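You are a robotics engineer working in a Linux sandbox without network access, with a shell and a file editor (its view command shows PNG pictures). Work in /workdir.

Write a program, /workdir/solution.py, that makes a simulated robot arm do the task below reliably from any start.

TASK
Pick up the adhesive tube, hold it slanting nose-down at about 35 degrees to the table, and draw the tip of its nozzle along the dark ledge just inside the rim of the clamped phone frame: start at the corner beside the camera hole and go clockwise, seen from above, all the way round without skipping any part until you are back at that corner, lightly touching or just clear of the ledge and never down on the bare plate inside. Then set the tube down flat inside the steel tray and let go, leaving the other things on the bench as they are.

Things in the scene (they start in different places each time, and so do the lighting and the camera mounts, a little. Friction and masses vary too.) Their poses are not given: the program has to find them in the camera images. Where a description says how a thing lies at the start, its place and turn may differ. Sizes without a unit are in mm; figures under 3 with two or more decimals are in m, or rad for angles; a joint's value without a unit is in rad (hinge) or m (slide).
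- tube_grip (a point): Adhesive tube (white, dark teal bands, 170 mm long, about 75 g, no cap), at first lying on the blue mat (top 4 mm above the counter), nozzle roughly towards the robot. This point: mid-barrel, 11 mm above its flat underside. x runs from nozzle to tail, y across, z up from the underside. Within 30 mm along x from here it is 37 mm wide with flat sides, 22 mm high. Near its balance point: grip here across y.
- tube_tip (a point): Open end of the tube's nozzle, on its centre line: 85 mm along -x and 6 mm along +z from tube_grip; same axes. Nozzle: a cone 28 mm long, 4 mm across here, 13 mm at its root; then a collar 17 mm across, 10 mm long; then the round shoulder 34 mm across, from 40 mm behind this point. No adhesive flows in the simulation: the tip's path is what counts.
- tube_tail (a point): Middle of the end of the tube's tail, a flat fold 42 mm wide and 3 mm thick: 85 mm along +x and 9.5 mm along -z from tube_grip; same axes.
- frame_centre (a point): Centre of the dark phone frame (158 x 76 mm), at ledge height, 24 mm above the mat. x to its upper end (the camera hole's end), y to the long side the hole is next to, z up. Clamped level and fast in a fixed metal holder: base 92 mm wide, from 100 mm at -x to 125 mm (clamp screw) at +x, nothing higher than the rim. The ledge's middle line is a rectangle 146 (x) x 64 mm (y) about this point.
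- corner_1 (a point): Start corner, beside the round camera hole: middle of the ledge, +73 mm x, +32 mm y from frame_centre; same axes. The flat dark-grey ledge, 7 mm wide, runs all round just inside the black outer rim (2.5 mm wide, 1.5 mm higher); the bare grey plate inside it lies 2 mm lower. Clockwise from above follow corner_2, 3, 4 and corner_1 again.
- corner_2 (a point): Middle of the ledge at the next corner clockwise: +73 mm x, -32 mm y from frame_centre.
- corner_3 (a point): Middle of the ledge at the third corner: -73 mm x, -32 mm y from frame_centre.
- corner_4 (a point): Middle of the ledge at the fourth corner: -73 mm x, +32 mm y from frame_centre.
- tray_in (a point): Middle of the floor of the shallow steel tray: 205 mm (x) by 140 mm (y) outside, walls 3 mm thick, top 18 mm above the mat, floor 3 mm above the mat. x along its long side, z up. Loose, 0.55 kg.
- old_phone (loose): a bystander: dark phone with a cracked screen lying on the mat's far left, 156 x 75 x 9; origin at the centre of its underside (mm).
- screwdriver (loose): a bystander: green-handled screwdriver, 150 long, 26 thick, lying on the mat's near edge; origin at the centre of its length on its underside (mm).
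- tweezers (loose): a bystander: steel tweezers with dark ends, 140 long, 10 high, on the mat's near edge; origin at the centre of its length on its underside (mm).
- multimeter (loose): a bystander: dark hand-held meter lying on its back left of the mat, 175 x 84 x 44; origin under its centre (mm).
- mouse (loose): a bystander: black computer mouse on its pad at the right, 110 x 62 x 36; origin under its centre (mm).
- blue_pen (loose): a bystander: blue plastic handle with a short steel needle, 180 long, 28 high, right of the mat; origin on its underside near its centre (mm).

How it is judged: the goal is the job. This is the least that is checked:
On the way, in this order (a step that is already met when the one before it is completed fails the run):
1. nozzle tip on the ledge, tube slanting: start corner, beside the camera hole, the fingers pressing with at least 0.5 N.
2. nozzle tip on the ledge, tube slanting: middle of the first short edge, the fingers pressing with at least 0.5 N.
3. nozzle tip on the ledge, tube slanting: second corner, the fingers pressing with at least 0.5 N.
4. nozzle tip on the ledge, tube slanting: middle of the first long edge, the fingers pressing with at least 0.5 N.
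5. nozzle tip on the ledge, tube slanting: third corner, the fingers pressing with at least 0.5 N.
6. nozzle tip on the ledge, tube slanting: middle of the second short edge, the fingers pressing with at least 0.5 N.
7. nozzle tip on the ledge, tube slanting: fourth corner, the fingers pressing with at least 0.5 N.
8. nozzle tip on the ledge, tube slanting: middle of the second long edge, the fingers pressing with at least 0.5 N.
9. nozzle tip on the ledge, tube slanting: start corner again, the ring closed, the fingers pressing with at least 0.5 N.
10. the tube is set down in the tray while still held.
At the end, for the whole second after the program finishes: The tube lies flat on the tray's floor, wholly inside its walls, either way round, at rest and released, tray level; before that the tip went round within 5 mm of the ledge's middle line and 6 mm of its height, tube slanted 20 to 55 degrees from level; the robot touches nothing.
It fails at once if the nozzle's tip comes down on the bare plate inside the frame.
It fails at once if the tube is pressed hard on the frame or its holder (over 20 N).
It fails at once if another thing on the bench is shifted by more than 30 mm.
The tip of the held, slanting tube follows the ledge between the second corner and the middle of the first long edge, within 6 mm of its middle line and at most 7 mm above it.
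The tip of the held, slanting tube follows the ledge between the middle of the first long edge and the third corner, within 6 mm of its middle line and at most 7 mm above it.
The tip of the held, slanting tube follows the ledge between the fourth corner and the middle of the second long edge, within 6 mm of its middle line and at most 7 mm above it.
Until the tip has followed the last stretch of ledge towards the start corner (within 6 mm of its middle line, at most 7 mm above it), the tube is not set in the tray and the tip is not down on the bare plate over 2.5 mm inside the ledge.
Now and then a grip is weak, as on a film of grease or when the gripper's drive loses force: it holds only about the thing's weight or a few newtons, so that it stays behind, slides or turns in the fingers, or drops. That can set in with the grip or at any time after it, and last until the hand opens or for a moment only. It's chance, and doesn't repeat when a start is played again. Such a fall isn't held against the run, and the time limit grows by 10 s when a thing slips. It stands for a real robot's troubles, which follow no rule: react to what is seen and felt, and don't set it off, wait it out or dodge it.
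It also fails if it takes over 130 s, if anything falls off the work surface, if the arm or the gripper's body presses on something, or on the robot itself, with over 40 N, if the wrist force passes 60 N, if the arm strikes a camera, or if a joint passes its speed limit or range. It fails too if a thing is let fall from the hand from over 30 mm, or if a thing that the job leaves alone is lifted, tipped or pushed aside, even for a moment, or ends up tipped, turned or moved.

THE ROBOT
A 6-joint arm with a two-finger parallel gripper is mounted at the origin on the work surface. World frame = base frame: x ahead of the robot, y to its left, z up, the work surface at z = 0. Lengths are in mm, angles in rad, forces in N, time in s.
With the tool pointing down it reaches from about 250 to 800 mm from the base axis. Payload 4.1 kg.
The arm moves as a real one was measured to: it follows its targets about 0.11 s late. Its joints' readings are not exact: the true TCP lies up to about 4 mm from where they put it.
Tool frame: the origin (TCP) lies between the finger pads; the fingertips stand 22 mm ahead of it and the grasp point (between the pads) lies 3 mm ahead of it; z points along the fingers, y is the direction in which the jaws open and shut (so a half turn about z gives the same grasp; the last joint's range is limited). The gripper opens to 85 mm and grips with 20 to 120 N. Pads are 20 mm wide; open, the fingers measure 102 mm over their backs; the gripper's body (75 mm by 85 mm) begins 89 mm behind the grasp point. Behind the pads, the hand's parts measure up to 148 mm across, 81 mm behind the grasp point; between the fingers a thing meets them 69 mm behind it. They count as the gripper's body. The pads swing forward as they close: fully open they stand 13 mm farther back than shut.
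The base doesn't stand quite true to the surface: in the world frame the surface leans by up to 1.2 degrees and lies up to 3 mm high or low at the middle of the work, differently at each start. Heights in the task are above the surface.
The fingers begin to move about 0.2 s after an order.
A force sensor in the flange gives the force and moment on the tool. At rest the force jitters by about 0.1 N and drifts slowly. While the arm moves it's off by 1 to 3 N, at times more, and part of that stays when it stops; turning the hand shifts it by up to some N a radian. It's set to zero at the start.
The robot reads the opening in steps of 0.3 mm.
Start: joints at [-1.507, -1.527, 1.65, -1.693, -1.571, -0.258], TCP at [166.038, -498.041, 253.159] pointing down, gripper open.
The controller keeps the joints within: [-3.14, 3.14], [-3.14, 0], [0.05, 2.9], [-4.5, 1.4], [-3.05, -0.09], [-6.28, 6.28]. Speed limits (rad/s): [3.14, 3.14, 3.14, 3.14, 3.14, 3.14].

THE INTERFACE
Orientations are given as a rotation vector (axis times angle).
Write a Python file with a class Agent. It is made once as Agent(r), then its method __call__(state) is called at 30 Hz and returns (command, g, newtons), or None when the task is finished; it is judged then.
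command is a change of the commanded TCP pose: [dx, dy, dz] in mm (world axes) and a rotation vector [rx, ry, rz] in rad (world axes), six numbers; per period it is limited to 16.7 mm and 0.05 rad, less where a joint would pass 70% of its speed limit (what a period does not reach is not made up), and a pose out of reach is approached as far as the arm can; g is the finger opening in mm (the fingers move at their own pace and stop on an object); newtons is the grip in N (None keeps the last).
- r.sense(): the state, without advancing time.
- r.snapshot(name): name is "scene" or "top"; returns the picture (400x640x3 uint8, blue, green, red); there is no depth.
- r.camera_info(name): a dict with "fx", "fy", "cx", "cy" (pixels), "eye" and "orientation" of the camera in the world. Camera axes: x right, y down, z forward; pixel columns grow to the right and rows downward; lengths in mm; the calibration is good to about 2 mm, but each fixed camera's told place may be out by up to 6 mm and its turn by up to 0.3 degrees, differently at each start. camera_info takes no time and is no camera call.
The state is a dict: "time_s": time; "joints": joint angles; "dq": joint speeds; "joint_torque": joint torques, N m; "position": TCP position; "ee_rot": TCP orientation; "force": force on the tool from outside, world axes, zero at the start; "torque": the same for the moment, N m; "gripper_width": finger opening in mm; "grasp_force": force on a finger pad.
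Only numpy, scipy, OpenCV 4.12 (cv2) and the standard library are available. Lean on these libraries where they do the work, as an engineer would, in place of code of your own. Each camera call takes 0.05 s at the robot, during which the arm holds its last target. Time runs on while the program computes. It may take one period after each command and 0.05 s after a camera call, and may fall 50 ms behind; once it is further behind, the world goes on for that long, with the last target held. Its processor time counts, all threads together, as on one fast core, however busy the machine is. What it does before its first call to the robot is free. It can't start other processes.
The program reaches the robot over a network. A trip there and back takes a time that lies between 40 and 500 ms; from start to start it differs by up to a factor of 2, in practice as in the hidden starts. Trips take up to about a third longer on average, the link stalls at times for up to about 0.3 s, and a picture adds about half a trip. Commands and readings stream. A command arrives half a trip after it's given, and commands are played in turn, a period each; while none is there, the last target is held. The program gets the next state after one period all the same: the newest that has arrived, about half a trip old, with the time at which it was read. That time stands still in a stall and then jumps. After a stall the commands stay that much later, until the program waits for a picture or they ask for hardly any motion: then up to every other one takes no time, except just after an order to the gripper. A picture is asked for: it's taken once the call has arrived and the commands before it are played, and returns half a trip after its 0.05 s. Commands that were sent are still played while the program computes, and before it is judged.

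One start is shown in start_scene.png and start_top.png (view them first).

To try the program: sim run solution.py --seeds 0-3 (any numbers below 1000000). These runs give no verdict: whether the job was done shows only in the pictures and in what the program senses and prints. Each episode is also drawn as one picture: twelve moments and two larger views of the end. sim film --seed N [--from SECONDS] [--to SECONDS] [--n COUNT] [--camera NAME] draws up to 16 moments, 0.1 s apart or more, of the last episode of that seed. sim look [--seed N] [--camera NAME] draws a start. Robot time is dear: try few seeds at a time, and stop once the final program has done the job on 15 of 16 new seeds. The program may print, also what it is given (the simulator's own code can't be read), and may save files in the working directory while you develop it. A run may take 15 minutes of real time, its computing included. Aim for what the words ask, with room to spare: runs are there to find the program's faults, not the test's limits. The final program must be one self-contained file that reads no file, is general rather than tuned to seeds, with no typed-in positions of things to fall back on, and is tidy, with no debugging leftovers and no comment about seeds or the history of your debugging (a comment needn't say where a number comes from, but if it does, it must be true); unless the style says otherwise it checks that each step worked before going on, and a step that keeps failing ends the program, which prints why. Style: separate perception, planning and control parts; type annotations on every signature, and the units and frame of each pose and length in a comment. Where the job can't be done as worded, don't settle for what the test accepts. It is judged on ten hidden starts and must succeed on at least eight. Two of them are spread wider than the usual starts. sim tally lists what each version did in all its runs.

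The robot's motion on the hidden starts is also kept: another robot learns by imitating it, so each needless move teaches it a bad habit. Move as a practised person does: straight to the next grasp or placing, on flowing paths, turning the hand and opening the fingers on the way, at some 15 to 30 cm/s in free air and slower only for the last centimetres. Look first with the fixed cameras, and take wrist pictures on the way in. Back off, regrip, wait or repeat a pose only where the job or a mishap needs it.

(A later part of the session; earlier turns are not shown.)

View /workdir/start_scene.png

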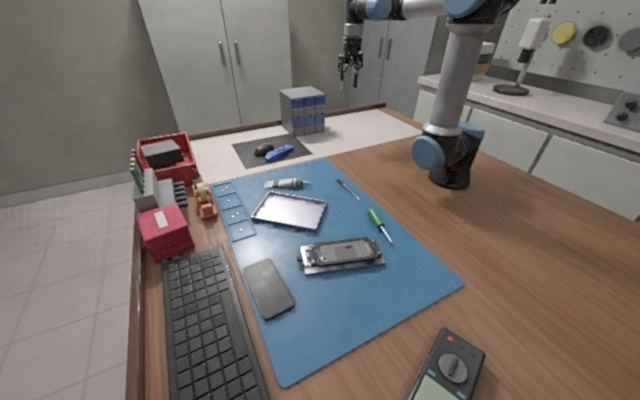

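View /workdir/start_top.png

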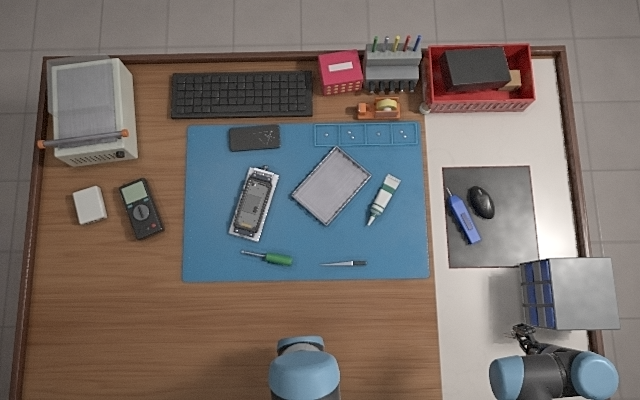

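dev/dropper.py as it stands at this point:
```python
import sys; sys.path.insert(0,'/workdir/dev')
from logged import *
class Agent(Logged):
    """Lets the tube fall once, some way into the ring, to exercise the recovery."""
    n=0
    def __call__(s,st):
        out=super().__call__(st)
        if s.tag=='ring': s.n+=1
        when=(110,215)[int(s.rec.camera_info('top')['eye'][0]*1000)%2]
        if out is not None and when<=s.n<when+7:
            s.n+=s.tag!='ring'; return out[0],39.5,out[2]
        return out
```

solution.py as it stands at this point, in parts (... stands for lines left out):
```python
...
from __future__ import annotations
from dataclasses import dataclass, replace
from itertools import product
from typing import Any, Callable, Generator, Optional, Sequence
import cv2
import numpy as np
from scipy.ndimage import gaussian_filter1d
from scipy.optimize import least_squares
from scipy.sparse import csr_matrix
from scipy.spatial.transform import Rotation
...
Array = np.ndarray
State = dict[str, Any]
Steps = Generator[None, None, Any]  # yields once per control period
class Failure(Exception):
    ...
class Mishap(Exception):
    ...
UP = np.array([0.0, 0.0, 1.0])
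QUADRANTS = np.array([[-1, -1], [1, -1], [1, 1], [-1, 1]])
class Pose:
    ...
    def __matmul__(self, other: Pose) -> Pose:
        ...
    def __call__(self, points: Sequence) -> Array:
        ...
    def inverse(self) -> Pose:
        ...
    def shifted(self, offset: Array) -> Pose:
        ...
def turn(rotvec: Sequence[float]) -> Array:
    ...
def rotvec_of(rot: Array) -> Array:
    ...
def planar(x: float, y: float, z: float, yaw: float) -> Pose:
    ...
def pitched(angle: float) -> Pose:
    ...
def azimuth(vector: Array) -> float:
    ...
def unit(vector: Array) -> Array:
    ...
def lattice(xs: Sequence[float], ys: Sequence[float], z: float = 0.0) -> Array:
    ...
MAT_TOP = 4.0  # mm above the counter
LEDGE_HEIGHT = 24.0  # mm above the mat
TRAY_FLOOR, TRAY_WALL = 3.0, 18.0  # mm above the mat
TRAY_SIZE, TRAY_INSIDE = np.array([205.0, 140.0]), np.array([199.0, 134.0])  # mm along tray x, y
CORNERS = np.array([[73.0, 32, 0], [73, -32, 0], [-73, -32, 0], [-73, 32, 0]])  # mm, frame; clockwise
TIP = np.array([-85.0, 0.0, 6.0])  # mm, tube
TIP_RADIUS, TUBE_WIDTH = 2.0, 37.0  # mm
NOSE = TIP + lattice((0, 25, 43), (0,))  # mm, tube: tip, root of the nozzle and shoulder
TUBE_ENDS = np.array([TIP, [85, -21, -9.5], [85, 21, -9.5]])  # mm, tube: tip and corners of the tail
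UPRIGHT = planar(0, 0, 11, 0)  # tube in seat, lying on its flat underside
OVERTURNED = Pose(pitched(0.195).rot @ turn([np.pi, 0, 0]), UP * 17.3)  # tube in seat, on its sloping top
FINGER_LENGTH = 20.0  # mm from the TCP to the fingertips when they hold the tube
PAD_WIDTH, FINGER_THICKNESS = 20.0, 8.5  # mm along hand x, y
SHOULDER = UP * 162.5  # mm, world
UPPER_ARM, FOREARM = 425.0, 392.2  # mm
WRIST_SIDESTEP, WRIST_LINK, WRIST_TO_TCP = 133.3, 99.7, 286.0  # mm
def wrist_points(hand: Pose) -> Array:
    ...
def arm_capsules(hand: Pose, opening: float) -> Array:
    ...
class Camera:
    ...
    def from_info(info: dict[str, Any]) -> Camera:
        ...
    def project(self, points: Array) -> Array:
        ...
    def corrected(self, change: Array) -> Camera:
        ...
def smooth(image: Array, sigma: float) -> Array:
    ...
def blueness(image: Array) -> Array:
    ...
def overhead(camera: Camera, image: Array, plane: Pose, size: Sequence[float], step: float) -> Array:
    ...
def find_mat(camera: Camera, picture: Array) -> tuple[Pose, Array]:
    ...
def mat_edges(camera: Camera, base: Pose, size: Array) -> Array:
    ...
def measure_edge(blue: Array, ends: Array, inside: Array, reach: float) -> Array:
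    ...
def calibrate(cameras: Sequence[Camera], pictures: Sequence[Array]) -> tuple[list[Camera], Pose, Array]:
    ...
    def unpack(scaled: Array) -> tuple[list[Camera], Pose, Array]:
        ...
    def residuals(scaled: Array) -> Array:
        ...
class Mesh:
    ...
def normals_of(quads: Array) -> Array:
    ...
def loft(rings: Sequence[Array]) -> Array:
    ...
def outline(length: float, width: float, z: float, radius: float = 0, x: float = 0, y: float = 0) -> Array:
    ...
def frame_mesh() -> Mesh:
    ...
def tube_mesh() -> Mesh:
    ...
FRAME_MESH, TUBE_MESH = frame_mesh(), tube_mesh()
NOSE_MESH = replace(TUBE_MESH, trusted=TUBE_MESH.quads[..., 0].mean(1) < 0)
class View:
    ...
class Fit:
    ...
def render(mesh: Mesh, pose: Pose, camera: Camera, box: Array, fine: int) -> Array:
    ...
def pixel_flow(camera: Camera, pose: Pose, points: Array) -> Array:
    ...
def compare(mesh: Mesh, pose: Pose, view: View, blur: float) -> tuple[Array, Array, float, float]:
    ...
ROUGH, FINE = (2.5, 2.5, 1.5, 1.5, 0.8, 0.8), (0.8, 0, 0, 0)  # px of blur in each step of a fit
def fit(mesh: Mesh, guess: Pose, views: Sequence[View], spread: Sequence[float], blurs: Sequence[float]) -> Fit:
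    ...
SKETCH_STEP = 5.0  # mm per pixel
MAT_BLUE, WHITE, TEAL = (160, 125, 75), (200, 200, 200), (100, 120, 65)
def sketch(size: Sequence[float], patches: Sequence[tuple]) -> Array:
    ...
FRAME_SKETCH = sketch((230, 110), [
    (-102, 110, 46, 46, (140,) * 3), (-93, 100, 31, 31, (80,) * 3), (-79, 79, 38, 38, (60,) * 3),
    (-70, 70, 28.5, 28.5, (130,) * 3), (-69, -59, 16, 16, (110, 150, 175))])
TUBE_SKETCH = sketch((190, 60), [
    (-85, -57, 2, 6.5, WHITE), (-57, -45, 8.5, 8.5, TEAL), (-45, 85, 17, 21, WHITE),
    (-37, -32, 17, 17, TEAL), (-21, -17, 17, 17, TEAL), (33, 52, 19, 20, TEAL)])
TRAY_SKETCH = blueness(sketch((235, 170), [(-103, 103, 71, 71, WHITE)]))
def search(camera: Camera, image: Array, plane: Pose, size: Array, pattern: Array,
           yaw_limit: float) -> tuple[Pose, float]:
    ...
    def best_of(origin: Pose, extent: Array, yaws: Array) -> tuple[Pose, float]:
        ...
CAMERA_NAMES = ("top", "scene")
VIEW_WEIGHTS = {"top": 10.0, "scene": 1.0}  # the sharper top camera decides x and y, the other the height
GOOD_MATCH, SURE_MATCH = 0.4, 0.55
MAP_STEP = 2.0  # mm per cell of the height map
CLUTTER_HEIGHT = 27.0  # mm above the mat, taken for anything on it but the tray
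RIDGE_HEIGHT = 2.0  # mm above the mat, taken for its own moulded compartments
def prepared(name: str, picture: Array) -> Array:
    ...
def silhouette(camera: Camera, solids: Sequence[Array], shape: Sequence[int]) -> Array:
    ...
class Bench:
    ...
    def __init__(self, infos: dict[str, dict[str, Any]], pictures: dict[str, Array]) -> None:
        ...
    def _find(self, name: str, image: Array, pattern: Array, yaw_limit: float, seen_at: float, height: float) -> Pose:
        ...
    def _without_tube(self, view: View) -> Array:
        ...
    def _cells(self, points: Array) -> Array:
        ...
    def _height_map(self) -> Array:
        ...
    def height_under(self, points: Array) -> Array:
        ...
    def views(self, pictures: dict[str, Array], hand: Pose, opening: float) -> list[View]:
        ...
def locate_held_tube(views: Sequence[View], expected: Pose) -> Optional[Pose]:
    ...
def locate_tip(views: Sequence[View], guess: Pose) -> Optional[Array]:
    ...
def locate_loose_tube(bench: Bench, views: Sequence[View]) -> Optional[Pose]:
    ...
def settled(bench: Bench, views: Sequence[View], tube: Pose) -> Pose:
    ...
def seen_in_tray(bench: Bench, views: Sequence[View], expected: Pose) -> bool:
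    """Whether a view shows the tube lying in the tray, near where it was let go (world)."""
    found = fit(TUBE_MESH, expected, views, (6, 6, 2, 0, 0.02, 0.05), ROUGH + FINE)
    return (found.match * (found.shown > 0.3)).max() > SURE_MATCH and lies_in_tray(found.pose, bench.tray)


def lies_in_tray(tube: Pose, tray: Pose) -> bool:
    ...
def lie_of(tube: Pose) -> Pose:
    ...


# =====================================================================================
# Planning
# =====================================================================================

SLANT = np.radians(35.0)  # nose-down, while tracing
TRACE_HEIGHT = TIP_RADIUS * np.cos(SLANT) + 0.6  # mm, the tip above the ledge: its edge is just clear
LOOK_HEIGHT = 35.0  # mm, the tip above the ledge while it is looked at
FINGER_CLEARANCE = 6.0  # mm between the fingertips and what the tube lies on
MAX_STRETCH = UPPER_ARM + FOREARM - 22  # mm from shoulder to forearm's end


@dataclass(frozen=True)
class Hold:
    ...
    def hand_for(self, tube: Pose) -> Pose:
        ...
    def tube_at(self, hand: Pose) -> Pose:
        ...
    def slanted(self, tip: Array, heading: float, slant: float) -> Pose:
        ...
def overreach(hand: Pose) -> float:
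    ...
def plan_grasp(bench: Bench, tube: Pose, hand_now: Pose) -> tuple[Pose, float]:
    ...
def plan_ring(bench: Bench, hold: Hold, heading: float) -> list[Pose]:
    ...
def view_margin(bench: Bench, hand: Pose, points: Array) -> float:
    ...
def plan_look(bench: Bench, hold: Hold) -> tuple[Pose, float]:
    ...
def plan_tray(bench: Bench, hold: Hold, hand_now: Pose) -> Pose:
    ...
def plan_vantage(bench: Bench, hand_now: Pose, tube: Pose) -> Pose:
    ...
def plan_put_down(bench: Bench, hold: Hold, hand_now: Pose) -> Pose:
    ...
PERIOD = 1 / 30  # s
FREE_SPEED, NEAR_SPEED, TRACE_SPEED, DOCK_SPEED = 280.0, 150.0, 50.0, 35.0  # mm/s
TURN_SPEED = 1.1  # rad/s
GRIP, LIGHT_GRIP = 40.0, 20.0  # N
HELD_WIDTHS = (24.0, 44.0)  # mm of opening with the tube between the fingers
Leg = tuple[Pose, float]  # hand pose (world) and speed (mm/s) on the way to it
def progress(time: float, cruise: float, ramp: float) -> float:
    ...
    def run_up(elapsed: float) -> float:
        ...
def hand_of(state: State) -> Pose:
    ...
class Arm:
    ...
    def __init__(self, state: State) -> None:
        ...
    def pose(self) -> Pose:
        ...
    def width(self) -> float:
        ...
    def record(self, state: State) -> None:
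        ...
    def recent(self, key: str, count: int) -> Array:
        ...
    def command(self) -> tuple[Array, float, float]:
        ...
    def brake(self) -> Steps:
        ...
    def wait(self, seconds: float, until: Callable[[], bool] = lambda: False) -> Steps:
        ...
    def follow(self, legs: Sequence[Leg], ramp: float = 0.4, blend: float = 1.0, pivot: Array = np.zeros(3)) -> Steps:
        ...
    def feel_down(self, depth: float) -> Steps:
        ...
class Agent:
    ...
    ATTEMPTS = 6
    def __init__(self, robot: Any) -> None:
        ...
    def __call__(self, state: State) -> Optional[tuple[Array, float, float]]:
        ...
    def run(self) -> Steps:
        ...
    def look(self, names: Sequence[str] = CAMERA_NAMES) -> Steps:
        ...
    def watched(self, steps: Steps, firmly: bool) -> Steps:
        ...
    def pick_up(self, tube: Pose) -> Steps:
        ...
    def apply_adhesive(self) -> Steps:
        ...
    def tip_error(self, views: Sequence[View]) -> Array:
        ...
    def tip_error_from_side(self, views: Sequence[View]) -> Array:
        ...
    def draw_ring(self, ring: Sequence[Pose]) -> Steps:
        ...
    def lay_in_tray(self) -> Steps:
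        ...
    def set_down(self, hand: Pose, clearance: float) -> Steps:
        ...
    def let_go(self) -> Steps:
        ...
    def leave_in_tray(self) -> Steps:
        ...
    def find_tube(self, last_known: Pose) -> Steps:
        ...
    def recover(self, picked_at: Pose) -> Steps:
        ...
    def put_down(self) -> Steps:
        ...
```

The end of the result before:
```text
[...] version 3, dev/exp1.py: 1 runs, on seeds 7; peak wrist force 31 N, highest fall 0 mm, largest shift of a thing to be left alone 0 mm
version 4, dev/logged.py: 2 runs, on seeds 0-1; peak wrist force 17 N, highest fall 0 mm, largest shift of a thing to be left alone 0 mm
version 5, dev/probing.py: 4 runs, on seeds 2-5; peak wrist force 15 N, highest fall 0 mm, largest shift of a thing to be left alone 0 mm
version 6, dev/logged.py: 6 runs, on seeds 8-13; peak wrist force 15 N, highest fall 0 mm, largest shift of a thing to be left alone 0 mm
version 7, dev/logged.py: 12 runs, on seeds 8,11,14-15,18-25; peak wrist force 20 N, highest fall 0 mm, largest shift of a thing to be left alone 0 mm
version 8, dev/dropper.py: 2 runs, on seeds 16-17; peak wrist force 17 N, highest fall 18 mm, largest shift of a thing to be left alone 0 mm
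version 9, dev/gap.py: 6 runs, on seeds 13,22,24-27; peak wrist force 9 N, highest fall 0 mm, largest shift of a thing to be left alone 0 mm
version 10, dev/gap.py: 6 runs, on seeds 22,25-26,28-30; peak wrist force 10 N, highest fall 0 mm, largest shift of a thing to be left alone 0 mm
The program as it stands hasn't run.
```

```bash
cd /workdir && python3 - <<'E'
s=open('solution.py').read()
s=s.replace("np.cos(SLANT) + 0.6  #","np.cos(SLANT) + 0.4  #")
s=s.replace("(found.match * (found.shown > 0.3)).max() > SURE_MATCH and","(found.match * (found.shown > 0.3)).max() > GOOD_MATCH and")
open('solution.py','w').write(s)
E
awk 'length>118{print FILENAME": "FNR": "length}' solution.py; python3 -m pyflakes solution.py 2>&1 | head
python3 - <<'E'
import ast,re
src=open('/workdir/solution.py').read(); t=ast.parse(src)
for n in ast.walk(t):
    if isinstance(n,ast.FunctionDef):
        if n.returns is None: print('no return',n.name)
        for a in n.args.args:
            if a.annotation is None and a.arg!='self': print('no ann',n.name,a.arg)
        if len(re.findall(r'\b'+n.name+r'\b',src))<2: print('unused',n.name)
for n in t.body:
    if isinstance(n,ast.Assign):
        for x in ast.walk(n.targets[0]):
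            if isinstance(x,ast.Name) and len(re.findall(r'\b'+x.id+r'\b',src))<2: print('unused',x.id)
E
sim run dev/dropper.py --seeds 17
```

```text
solution.py: 554: 119
solution.py: 758: 121
solution.py: 948: 119
unused __matmul__
seed 17: ran (45.14 s, 1.23 s of it while the program computed)
  peaks (forces smoothed over 0.04 s; joint_speed as a share of its limit): {'wrist_N': 11.35, 'joint_speed': 0.36}
  printed:
    0.0 id 289060 tube [ 520.77 -139.53   12.53] [ 0.93 -0.21  7.23] frame [533.87  22.65  28.24] tilt [ 0.94 -0.15]
    5.3 held 34.117000000000004 [-1.55 -2.63  8.16]
    8.1 tip error [-0.45  6.17 -0.65] heading -28 slant 17
    8.1 side [ 0.83 -0.44  0.53]
    10.0 side [ 1.46 -0.77  0.47]
    Trying again: the tube has slid in the fingers.
    14.3 recover [33.18 33.8  35.68 37.87 39.44 39.44] [45.45 38.68 16.43  0.    0.    0.  ]
    Not put down: the tube has left the fingers.
    17.7 id 289060 tube [574.82 -83.7   13.59] [ 0.94 -0.14 -1.41] frame [533.87  22.65  28.24] tilt [ 0.94 -0.15]
    21.0 held 34.117000000000004 [-0.26 -0.79  7.92]
    23.7 tip error [ 0.72  6.28 -0.08] heading -28 slant 17
    23.7 side [ 0.89 -0.47  0.47]
    25.6 side [ 0.67 -0.36  1.05]
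    35.2 ring peak [2.31 1.79 1.87] T [20 15 14  4  6  4  5  4  5  4  4  4] widths {34.1}
    36.0 side [ 0.41 -0.22  1.96]
    40.8 set err -0.15
    43.5 in tray [-1.85 -1.38 11.  ] [-11.01   0.69  -0.01] [0.82 0.75]
    Done: the ring is drawn and the tube lies in the tray.
seed 17 drawn, picture: /workdir/pics/film_49_17.png
1 run
```

View /workdir/pics/film_49_17.png

```bash
cd /workdir && cat dev/t3.py; sed -n '554p;758p;948p' solution.py
```

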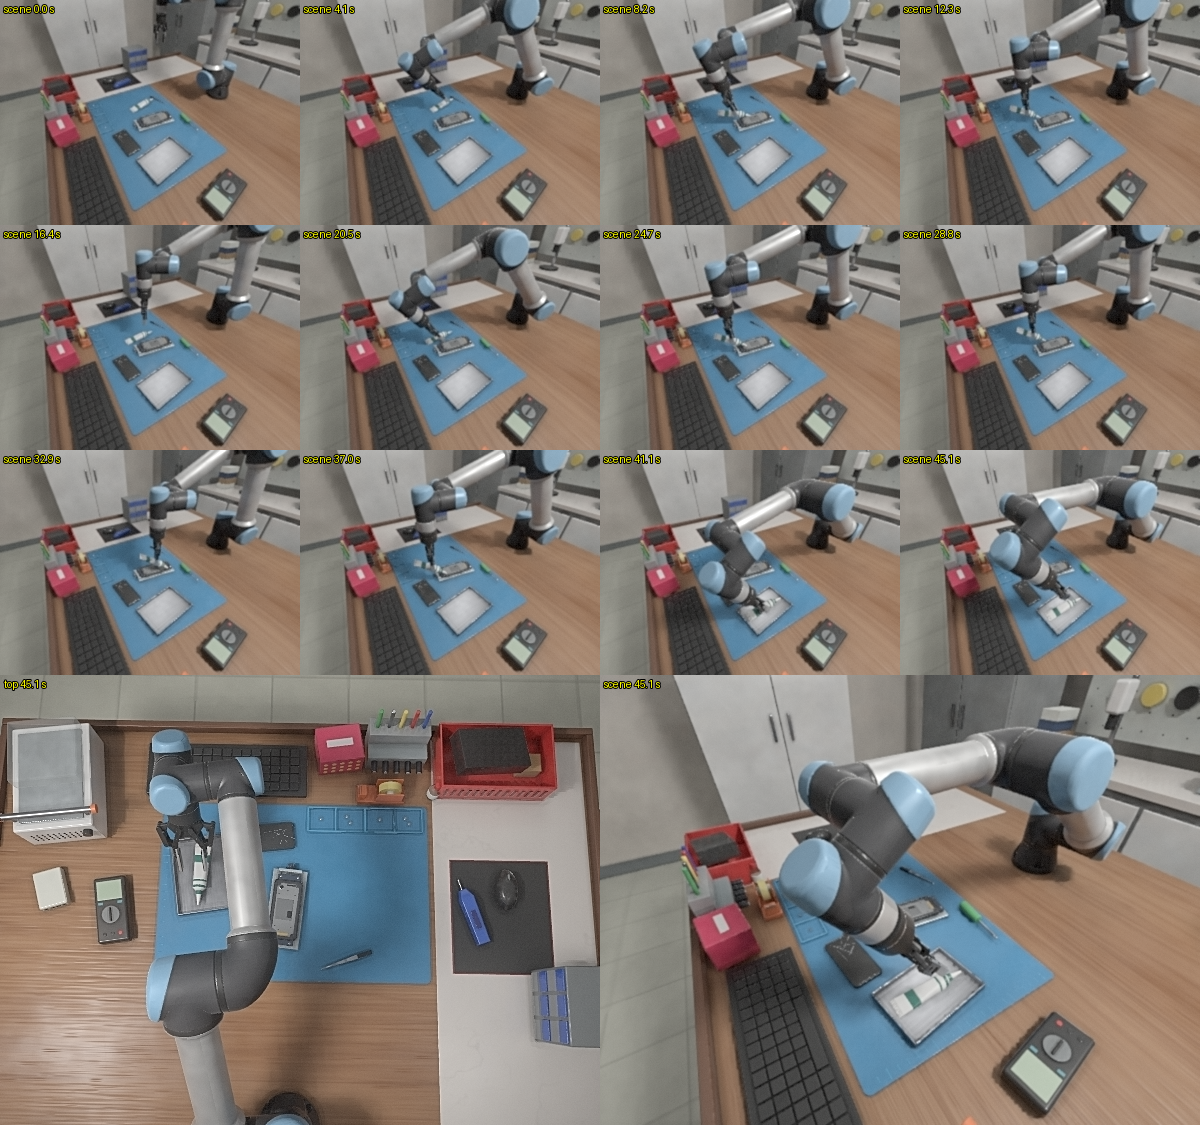

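```text
import sys; sys.path.insert(0,'/workdir')
from solution import *
import solution as S, pickle,time,c
np.set_printoptions(suppress=True,precision=2,linewidth=170)
D=[c.load(i) for i in range(8)]+pickle.load(open('../data/looks.pkl','rb'))[8:]
def one(i):
    d=D[i]; t=time.process_time()
    b=Bench({n:d[n] for n in CAMERA_NAMES},{n:d[n+'_img'] for n in CAMERA_NAMES}); t=time.process_time()-t
    home=Pose(turn([-2.5486,1.8368,0]),np.array([166,-498,253.]))
    hand,op=plan_grasp(b,b.tube,home); hold=Hold(hand.inverse()@b.tube,UPRIGHT,np.zeros(3)); t1=time.process_time()
    lk,hd=plan_look(b,hold); t1=time.process_time()-t1; tr=hold.slanted(b.frame(CORNERS[0]),hd,SLANT); pl=plan_tray(b,hold,tr); t2=time.process_time(); pd=plan_put_down(b,hold,tr); t2=time.process_time()-t2
    V=[View(b.cameras[n],prepared(n,d[n+'_img']),1) for n in CAMERA_NAMES]
    F=[fit(FRAME_MESH,b.frame,[v],(10,10,0,0,0,.1),(0,0,0)) for v in V]
    print(i,f't {t:.2f} {t1:.3f} {t2:.2f}',b.frame.pos,F[1].pose.pos[:2]-F[0].pose.pos[:2],np.array([f.match[0] for f in F]),'op',op,hold.tube.pos,'lean %.0f'%np.degrees(np.arccos(-hand.rot[2,2])),'look slant %.0f hd %.0f x %.0f vm %.0f or %.0f'%(np.degrees(np.arcsin(hold.tube_at(lk).rot[2,0])),np.degrees(hd),b.frame.inverse()(hold.tube_at(lk)(TIP))[0],view_margin(b,hold,lk),overreach(lk)),'tray hd %.0f'%np.degrees(azimuth(hold.tube_at(pl).rot[:,0])),flush=True)
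    im=cv2.resize(d['top_img'],None,fx=2,fy=2); cam=b.cameras['top']
    for P in (b.tray(outline(205,140,15)),b.frame(CORNERS),b.tube(TUBE_ENDS),hold.tube_at(pd)(TUBE_ENDS)): cv2.polylines(im,[np.rint((cam.project(P)*2+.5)*16).astype(np.int32)],True,(0,0,255),1,cv2.LINE_AA,4)
    return cv2.resize(im[210:600,320:900],None,fx=.55,fy=.55,interpolation=cv2.INTER_AREA)
from multiprocessing import Pool
o=Pool(4).map(one,range(48))
cv2.imwrite('/tmp/a.png',np.vstack([np.hstack(o[i:i+6]) for i in range(0,48,6)]))
        views = [View(self.cameras[name], prepared(name, pictures[name]), VIEW_WEIGHTS[name]) for name in CAMERA_NAMES]
    return [hold.slanted(corner, heading, SLANT) for corner in bench.frame(CORNERS[[0, 1, 2, 3, 0]] + UP * TRACE_HEIGHT)]
                self.target = self.target.shifted(-UP * np.clip(self.target.pos[2] - height + lead, 0, speed * PERIOD))
```

```bash
cd /workdir && python3 - <<'E'
s=open('solution.py').read()
s=s.replace("""        views = [View(self.cameras[name], prepared(name, pictures[name]), VIEW_WEIGHTS[name]) for name in CAMERA_NAMES]
""","""        views = [View(camera, prepared(name, pictures[name]), VIEW_WEIGHTS[name])
                 for name, camera in self.cameras.items()]
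""")
s=s.replace("""    return [hold.slanted(corner, heading, SLANT) for corner in bench.frame(CORNERS[[0, 1, 2, 3, 0]] + UP * TRACE_HEIGHT)]
""","""    tips = bench.frame(CORNERS[[0, 1, 2, 3, 0]] + UP * TRACE_HEIGHT)
    return [hold.slanted(tip, heading, SLANT) for tip in tips]
""")
s=s.replace("""                self.target = self.target.shifted(-UP * np.clip(self.target.pos[2] - height + lead, 0, speed * PERIOD))
""","""                sink = np.clip(self.target.pos[2] - height + lead, 0, speed * PERIOD)
                self.target = self.target.shifted(-UP * sink)
""")
open('solution.py','w').write(s)
s=open('dev/t3.py').read()
s=s.replace("view_margin(b,hold,lk)","view_margin(b,lk,hold.tube_at(lk)(NOSE))")
open('dev/t3.py','w').write(s)
E
cd dev && python3 t3.py | sort -n
```

```text
0 t 18.44 0.041 0.02 [531.53 232.67  32.93] [-0.06  0.02] [0.83 0.83] op 74.0 [ 7.13  0.   15.9 ] lean 36 look slant 17 hd -24 x 30 vm 21 or 0 tray hd 5
1 t 10.30 0.024 0.02 [ 558.88 -217.6    27.16] [-0.02 -0.03] [0.87 0.73] op 74.0 [ 7.13 -0.   15.9 ] lean 36 look slant 23 hd -20 x 30 vm 15 or 0 tray hd -79
2 t 20.89 0.057 0.03 [598.75  91.05  29.13] [ 0.03 -0.02] [0.88 0.76] op 74.0 [ 7.13  0.   15.9 ] lean 36 look slant 23 hd -9 x 30 vm 18 or 0 tray hd 44
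3 t 10.89 0.016 0.01 [ 554.27 -257.25   26.54] [0.01 0.14] [0.86 0.82] op 74.0 [ 7.13 -0.   15.9 ] lean 34 look slant 23 hd -17 x 30 vm 23 or 0 tray hd -1
4 t 10.37 0.058 0.02 [588.27  43.72  28.55] [ 0.16 -0.02] [0.75 0.69] op 74.0 [ 7.13  0.   15.9 ] lean 36 look slant 23 hd -7 x 30 vm 17 or 0 tray hd -25
5 t 14.51 0.071 0.02 [494.46 235.97  32.35] [-0.    0.01] [0.84 0.8 ] op 74.0 [ 7.13 -0.   15.9 ] lean 36 look slant 9 hd -47 x 30 vm 28 or 0 tray hd 11
6 t 17.68 0.058 0.07 [577.11 222.49  29.32] [0.03 0.05] [0.85 0.82] op 74.0 [ 7.13 -0.   15.9 ] lean 36 look slant 17 hd -21 x 30 vm 22 or 0 tray hd -45
7 t 20.15 0.051 0.02 [592.74 220.46  30.69] [-0.01 -0.03] [0.82 0.85] op 74.0 [ 7.13 -0.   15.9 ] lean 35 look slant 23 hd -16 x 30 vm 20 or 0 tray hd 2
8 t 10.27 0.026 0.02 [588.13 -52.09  28.08] [0.02 0.25] [0.8  0.71] op 74.0 [ 7.13 -0.   15.9 ] lean 35 look slant 17 hd -23 x 30 vm 25 or 0 tray hd -25
9 t 20.45 0.058 0.02 [531.57 231.79  27.63] [-0.03 -0.  ] [0.9  0.85] op 74.0 [ 7.13  0.   15.9 ] lean 35 look slant 17 hd -29 x 30 vm 18 or 0 tray hd -9
10 t 17.59 0.057 0.02 [560.78 222.96  27.79] [-0.11  0.04] [0.84 0.85] op 74.0 [ 7.13 -0.   15.9 ] lean 35 look slant 17 hd -19 x 30 vm 21 or 0 tray hd -41
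11 t 8.02 0.024 0.02 [ 498.96 -100.77   28.14] [-0.    0.02] [0.77 0.69] op 74.0 [ 7.13 -0.   15.9 ] lean 35 look slant 17 hd -22 x 30 vm 24 or 0 tray hd 41
12 t 20.61 0.076 0.03 [503.38 213.16  27.7 ] [0.01 0.04] [0.85 0.79] op 74.0 [ 7.13  0.   15.9 ] lean 35 look slant 17 hd -70 x 30 vm 18 or 0 tray hd -88
13 t 11.63 0.075 0.01 [479.89 270.09  27.94] [0.1  0.21] [0.77 0.85] op 74.0 [ 7.13 -0.   15.9 ] lean 35 look slant 9 hd -51 x 30 vm 28 or 0 tray hd -114
14 t 13.24 0.025 0.02 [ 534.05 -183.95   28.39] [ 0.01 -0.  ] [0.82 0.76] op 74.0 [ 7.13  0.   15.9 ] lean 35 look slant 17 hd -23 x 30 vm 25 or 0 tray hd 2
15 t 16.01 0.052 0.02 [521.79  50.42  28.01] [ 0.01 -0.03] [0.87 0.77] op 74.0 [ 7.13 -0.   15.9 ] lean 35 look slant 17 hd -28 x 30 vm 24 or 0 tray hd -30
16 t 14.76 0.081 0.02 [579.55 269.94  27.81] [-0.07  0.07] [0.85 0.8 ] op 74.0 [ 7.13  0.   15.9 ] lean 35 look slant 17 hd -26 x 30 vm 23 or 0 tray hd 1
17 t 11.55 0.025 0.02 [534.48  20.    28.04] [-0.04  0.03] [0.87 0.74] op 74.0 [ 7.13 -0.   15.9 ] lean 35 look slant 17 hd -27 x 30 vm 22 or 0 tray hd 1
18 t 8.47 0.025 0.02 [533.08 -10.61  28.  ] [-0.11  0.2 ] [0.77 0.67] op 74.0 [ 7.13 -0.   15.9 ] lean 35 look slant 17 hd -24 x 30 vm 25 or 0 tray hd -71
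19 t 11.45 0.028 0.01 [ 525.54 -265.85   28.21] [ 0.12 -1.04] [0.81 0.62] op 74.0 [ 7.13  0.   15.9 ] lean 35 look slant 17 hd -19 x 30 vm 24 or 0 tray hd 16
20 t 7.38 0.031 0.02 [566.98 -27.65  28.05] [0.   0.12] [0.86 0.77] op 74.0 [ 7.13 -0.   15.9 ] lean 35 look slant 17 hd -23 x 30 vm 25 or 0 tray hd -69
21 t 16.80 0.052 0.03 [574.81 157.95  27.91] [-0.15  0.08] [0.76 0.85] op 74.0 [ 7.13  0.   15.9 ] lean 35 look slant 17 hd -29 x 30 vm 26 or 0 tray hd -8
22 t 10.16 0.112 0.07 [493.32 244.63  27.65] [-0.07  0.02] [0.79 0.86] op 74.0 [ 7.13  0.   15.9 ] lean 35 look slant 17 hd -18 x 30 vm 17 or 0 tray hd 54
23 t 20.84 0.051 0.03 [540.95 114.81  27.9 ] [-0.02  0.01] [0.87 0.82] op 74.0 [ 7.13  0.   15.9 ] lean 35 look slant 17 hd -29 x 30 vm 19 or 0 tray hd -35
24 t 10.66 0.026 0.02 [516.41 -44.13  28.07] [0.04 0.02] [0.82 0.81] op 74.0 [ 7.13  0.   15.9 ] lean 35 look slant 17 hd -27 x 30 vm 25 or 0 tray hd -1
25 t 17.81 0.073 0.01 [477.42 269.6   27.98] [-0.13  0.08] [0.84 0.79] op 74.0 [ 7.13 -0.   15.9 ] lean 35 look slant 9 hd -48 x 30 vm 28 or 0 tray hd 21
26 t 10.10 0.016 0.01 [ 576.72 -250.29   28.23] [-0.08  0.09] [0.86 0.67] op 74.0 [ 7.13  0.   15.9 ] lean 35 look slant 23 hd -17 x 30 vm 18 or 0 tray hd -30
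27 t 12.81 0.026 0.03 [509.26  18.3   28.04] [0.06 0.13] [0.85 0.82] op 74.0 [ 7.13  0.   15.9 ] lean 35 look slant 17 hd -29 x 30 vm 23 or 0 tray hd -12
28 t 9.91 0.028 0.04 [ 473.72 -224.16   28.17] [ 0.28 -0.16] [0.82 0.78] op 74.0 [ 7.13 -0.   15.9 ] lean 35 look slant 17 hd -21 x 30 vm 24 or 0 tray hd -8
29 t 11.05 0.026 0.03 [519.34  15.93  28.  ] [0.06 0.09] [0.85 0.81] op 74.0 [ 7.13 -0.   15.9 ] lean 35 look slant 17 hd -29 x 30 vm 19 or 0 tray hd -1
30 t 16.57 0.032 0.02 [563.09 178.43  27.68] [-0.08  0.01] [0.83 0.85] op 74.0 [ 7.13 -0.   15.9 ] lean 35 look slant 17 hd -34 x 30 vm 19 or 0 tray hd 29
31 t 11.03 0.072 0.01 [499.03 225.72  27.77] [-0.08  0.12] [0.76 0.65] op 74.0 [ 7.13 -0.   15.9 ] lean 35 look slant 17 hd -75 x 30 vm 18 or 0 tray hd -24
32 t 7.28 0.026 0.01 [501.05 -29.36  28.  ] [-0.03  0.02] [0.88 0.79] op 74.0 [ 7.13 -0.   15.9 ] lean 35 look slant 17 hd -29 x 30 vm 20 or 0 tray hd -18
33 t 15.71 0.097 0.02 [509.04 234.28  28.33] [-0.08  0.06] [0.84 0.78] op 74.0 [ 7.13  0.   15.9 ] lean 35 look slant 9 hd -42 x 30 vm 27 or 0 tray hd -16
34 t 14.04 0.051 0.02 [625.95  91.84  27.91] [-0.01 -0.1 ] [0.81 0.77] op 74.0 [ 7.13 -0.   15.9 ] lean 35 look slant 23 hd -5 x 30 vm 18 or 0 tray hd 20
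35 t 17.97 0.073 0.05 [481.1  244.91  27.76] [-0.73  0.66] [0.83 0.46] op 74.0 [ 7.13 -0.   15.9 ] lean 35 look slant 9 hd -52 x 30 vm 26 or 0 tray hd -52
36 t 13.62 0.024 0.02 [ 529.84 -118.74   28.24] [-0.05 -0.03] [0.8  0.79] op 74.0 [ 7.13 -0.   15.9 ] lean 35 look slant 17 hd -22 x 30 vm 25 or 0 tray hd 19
37 t 12.74 0.015 0.04 [605.41 -63.81  28.05] [0.03 0.16] [0.88 0.82] op 74.0 [ 7.13 -0.   15.9 ] lean 35 look slant 23 hd -19 x 30 vm 21 or 0 tray hd -0
38 t 7.07 0.027 0.02 [551.41 -94.07  28.03] [-0.09 -0.02] [0.85 0.71] op 74.0 [ 7.13  0.   15.9 ] lean 35 look slant 17 hd -21 x 30 vm 25 or 0 tray hd -10
39 t 13.22 0.015 0.03 [ 573.15 -166.98   28.19] [-0.06 -0.29] [0.77 0.76] op 74.0 [ 7.13  0.   15.9 ] lean 35 look slant 23 hd -18 x 30 vm 17 or 0 tray hd 34
40 t 12.04 0.014 0.06 [ 582.28 -260.45   28.09] [-0.06 -0.13] [0.88 0.77] op 74.0 [ 7.13  0.   15.9 ] lean 35 look slant 23 hd -15 x 30 vm 23 or 0 tray hd -38
41 t 15.43 0.077 0.03 [551.39 131.35  27.79] [-0.15  0.04] [0.83 0.82] op 74.0 [ 7.13 -0.   15.9 ] lean 35 look slant 17 hd -33 x 30 vm 22 or 0 tray hd 19
42 t 19.69 0.072 0.02 [568.71  76.94  27.87] [-0.   -0.06] [0.87 0.79] op 74.0 [ 7.13  0.   15.9 ] lean 35 look slant 17 hd -28 x 30 vm 26 or 0 tray hd -79
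43 t 6.34 0.035 0.05 [ 483.74 -271.93   28.2 ] [0.24 0.29] [0.8 0.6] op 74.0 [ 7.13  0.   15.9 ] lean 35 look slant 17 hd -23 x 30 vm 25 or 0 tray hd 1
44 t 12.72 0.079 0.07 [ 540.16 -271.16   28.23] [ 0.01 -0.37] [0.87 0.8 ] op 74.0 [ 7.13 -0.   15.9 ] lean 35 look slant 23 hd -20 x 30 vm 16 or 0 tray hd 51
45 t 14.82 0.074 0.04 [602.76 209.12  27.84] [-0.15  0.02] [0.87 0.77] op 74.0 [ 7.13 -0.   15.9 ] lean 35 look slant 17 hd -34 x 30 vm 26 or 0 tray hd -6
46 t 9.24 0.216 0.02 [601.83 -25.55  28.03] [-0.18  0.01] [0.84 0.79] op 74.0 [ 7.13 -0.   15.9 ] lean 35 look slant 23 hd -3 x 30 vm 17 or 0 tray hd 26
47 t 0.94 0.061 0.06 [ 592.93 -143.14   28.08] [-0.12 -0.03] [0.85 0.77] op 74.0 [ 7.13 -0.   15.9 ] lean 35 look slant 23 hd -14 x 30 vm 18 or 0 tray hd 8
```

View /tmp/a.png

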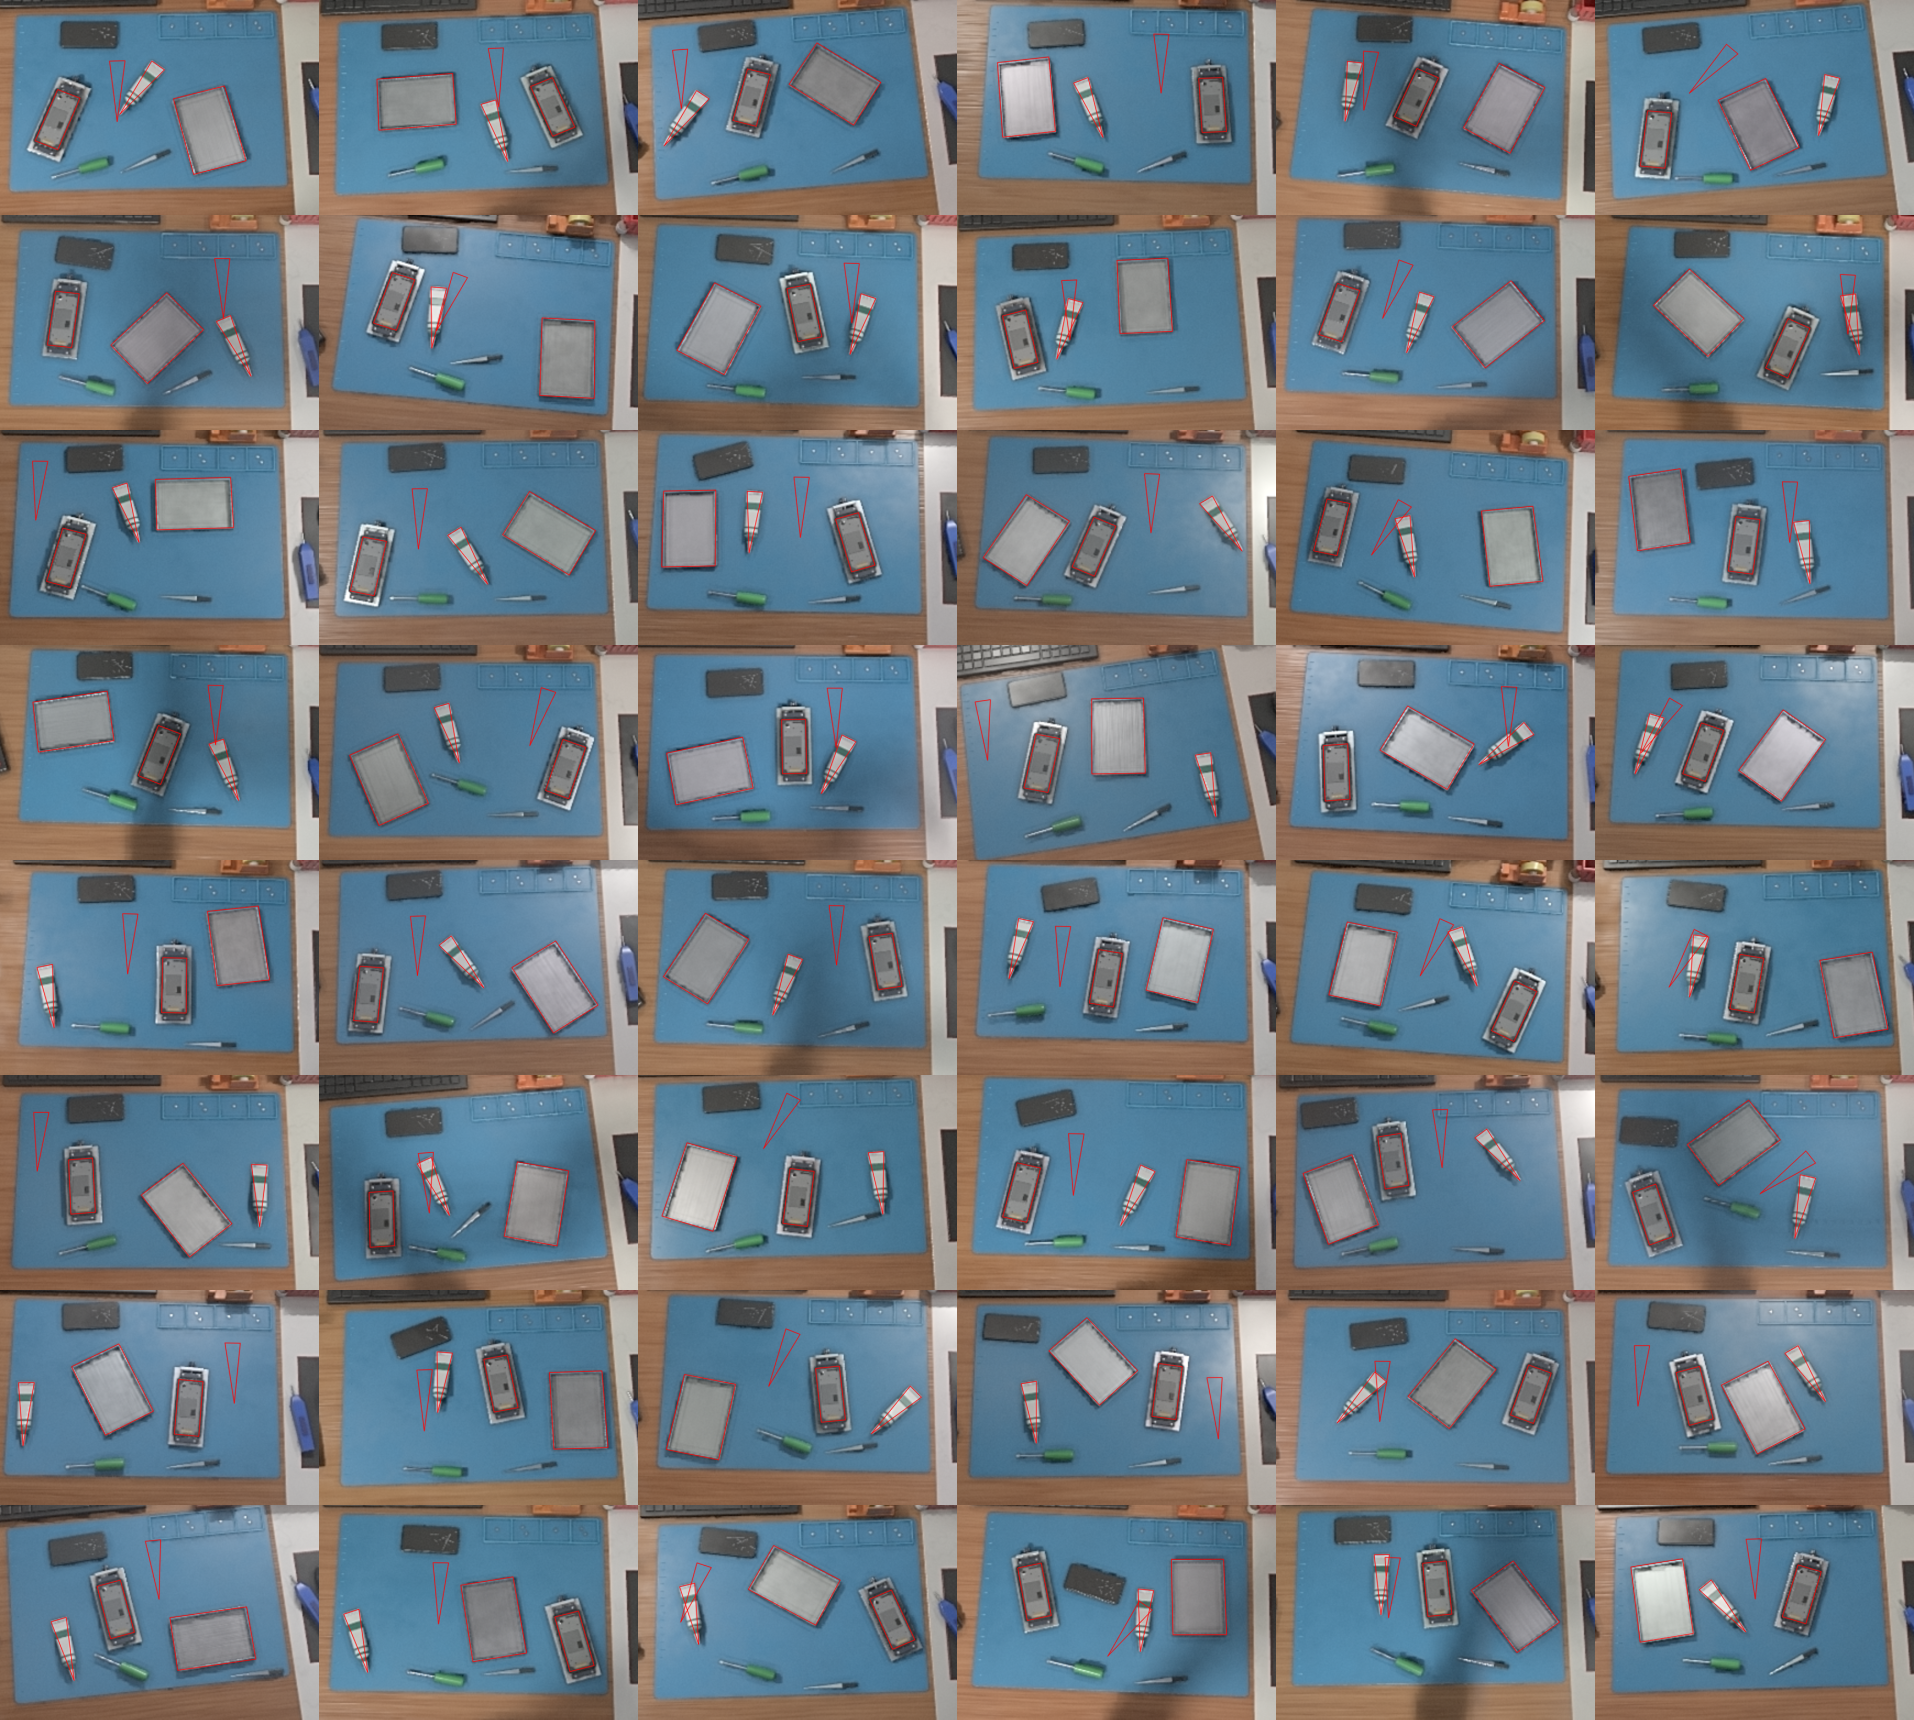

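```bash
cd /workdir && sim run dev/logged.py --seeds 31,35 && python3 - <<'E'
import pickle,cv2
d=pickle.load(open('/workdir/data/looks.pkl','rb'))[35]
cv2.imwrite('/tmp/b.png',cv2.resize(d['scene_img'],None,fx=2,fy=2,interpolation=cv2.INTER_CUBIC))
E
```

View /tmp/b.png

```text
seed 31: ran (31.63 s, 0.63 s of it while the program computed)
  peaks (forces smoothed over 0.04 s; joint_speed as a share of its limit): {'wrist_N': 17.23, 'joint_speed': 0.32}
  printed:
    0.0 id 240221 tube [574.5   76.55  16.22] [ 0.23 -0.97 19.96] frame [499.77 225.45  29.06] tilt [ 0.4  -0.91]
    6.1 held 33.804 [-1.03  0.44  4.78]
    9.3 tip error [-0.09  1.51 -1.05] heading -30 slant 17
    9.3 side [ 1.44 -0.83  1.  ]
    11.3 side [ 1.61 -0.93  1.83]
    20.8 ring peak [1.59 1.56 1.62] T [21 22 23  1  1  1  3  2  3  2  3  4] widths {33.8}
    21.7 side [ 1.5  -0.86  2.76]
    27.1 set err 0.03
    30.0 in tray [ 1.16 -0.09  9.18] [-0.55  1.23 -0.01] [0.8  0.56]
    Done: the ring is drawn and the tube lies in the tray.
seed 35: ran (30.21 s, 1.1 s of it while the program computed)
  peaks (forces smoothed over 0.04 s; joint_speed as a share of its limit): {'wrist_N': 13.51, 'joint_speed': 0.34}
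  printed:
    0.0 id 288431 tube [ 504.99 -145.71   14.33] [  0.52   0.27 -12.55] frame [481.05 240.8   31.13] tilt [0.55 0.21]
    5.2 held 33.804 [4.21 0.45 5.28]
    8.6 tip error [-1.36 -3.22 -0.25] heading -53 slant 9
    8.6 side [ 0.13 -0.17  0.15]
    11.1 side [ 0.38 -0.51  0.42]
    20.6 ring peak [1.4  1.51 1.5 ] T [3 3 4 4 4 3 5 5 3 4 3 3] widths {33.8}
    21.4 side [ 0.4  -0.54  1.49]
    25.9 set err 0.14
    28.6 in tray [ 0.35  1.94 11.44] [ 1.18 -0.32 -0.  ] [0.67 0.59]
    Done: the ring is drawn and the tube lies in the tray.
seed 31 drawn, picture: /workdir/pics/film_51_31.png
seed 35 drawn, picture: /workdir/pics/film_51_35.png
2 run
```

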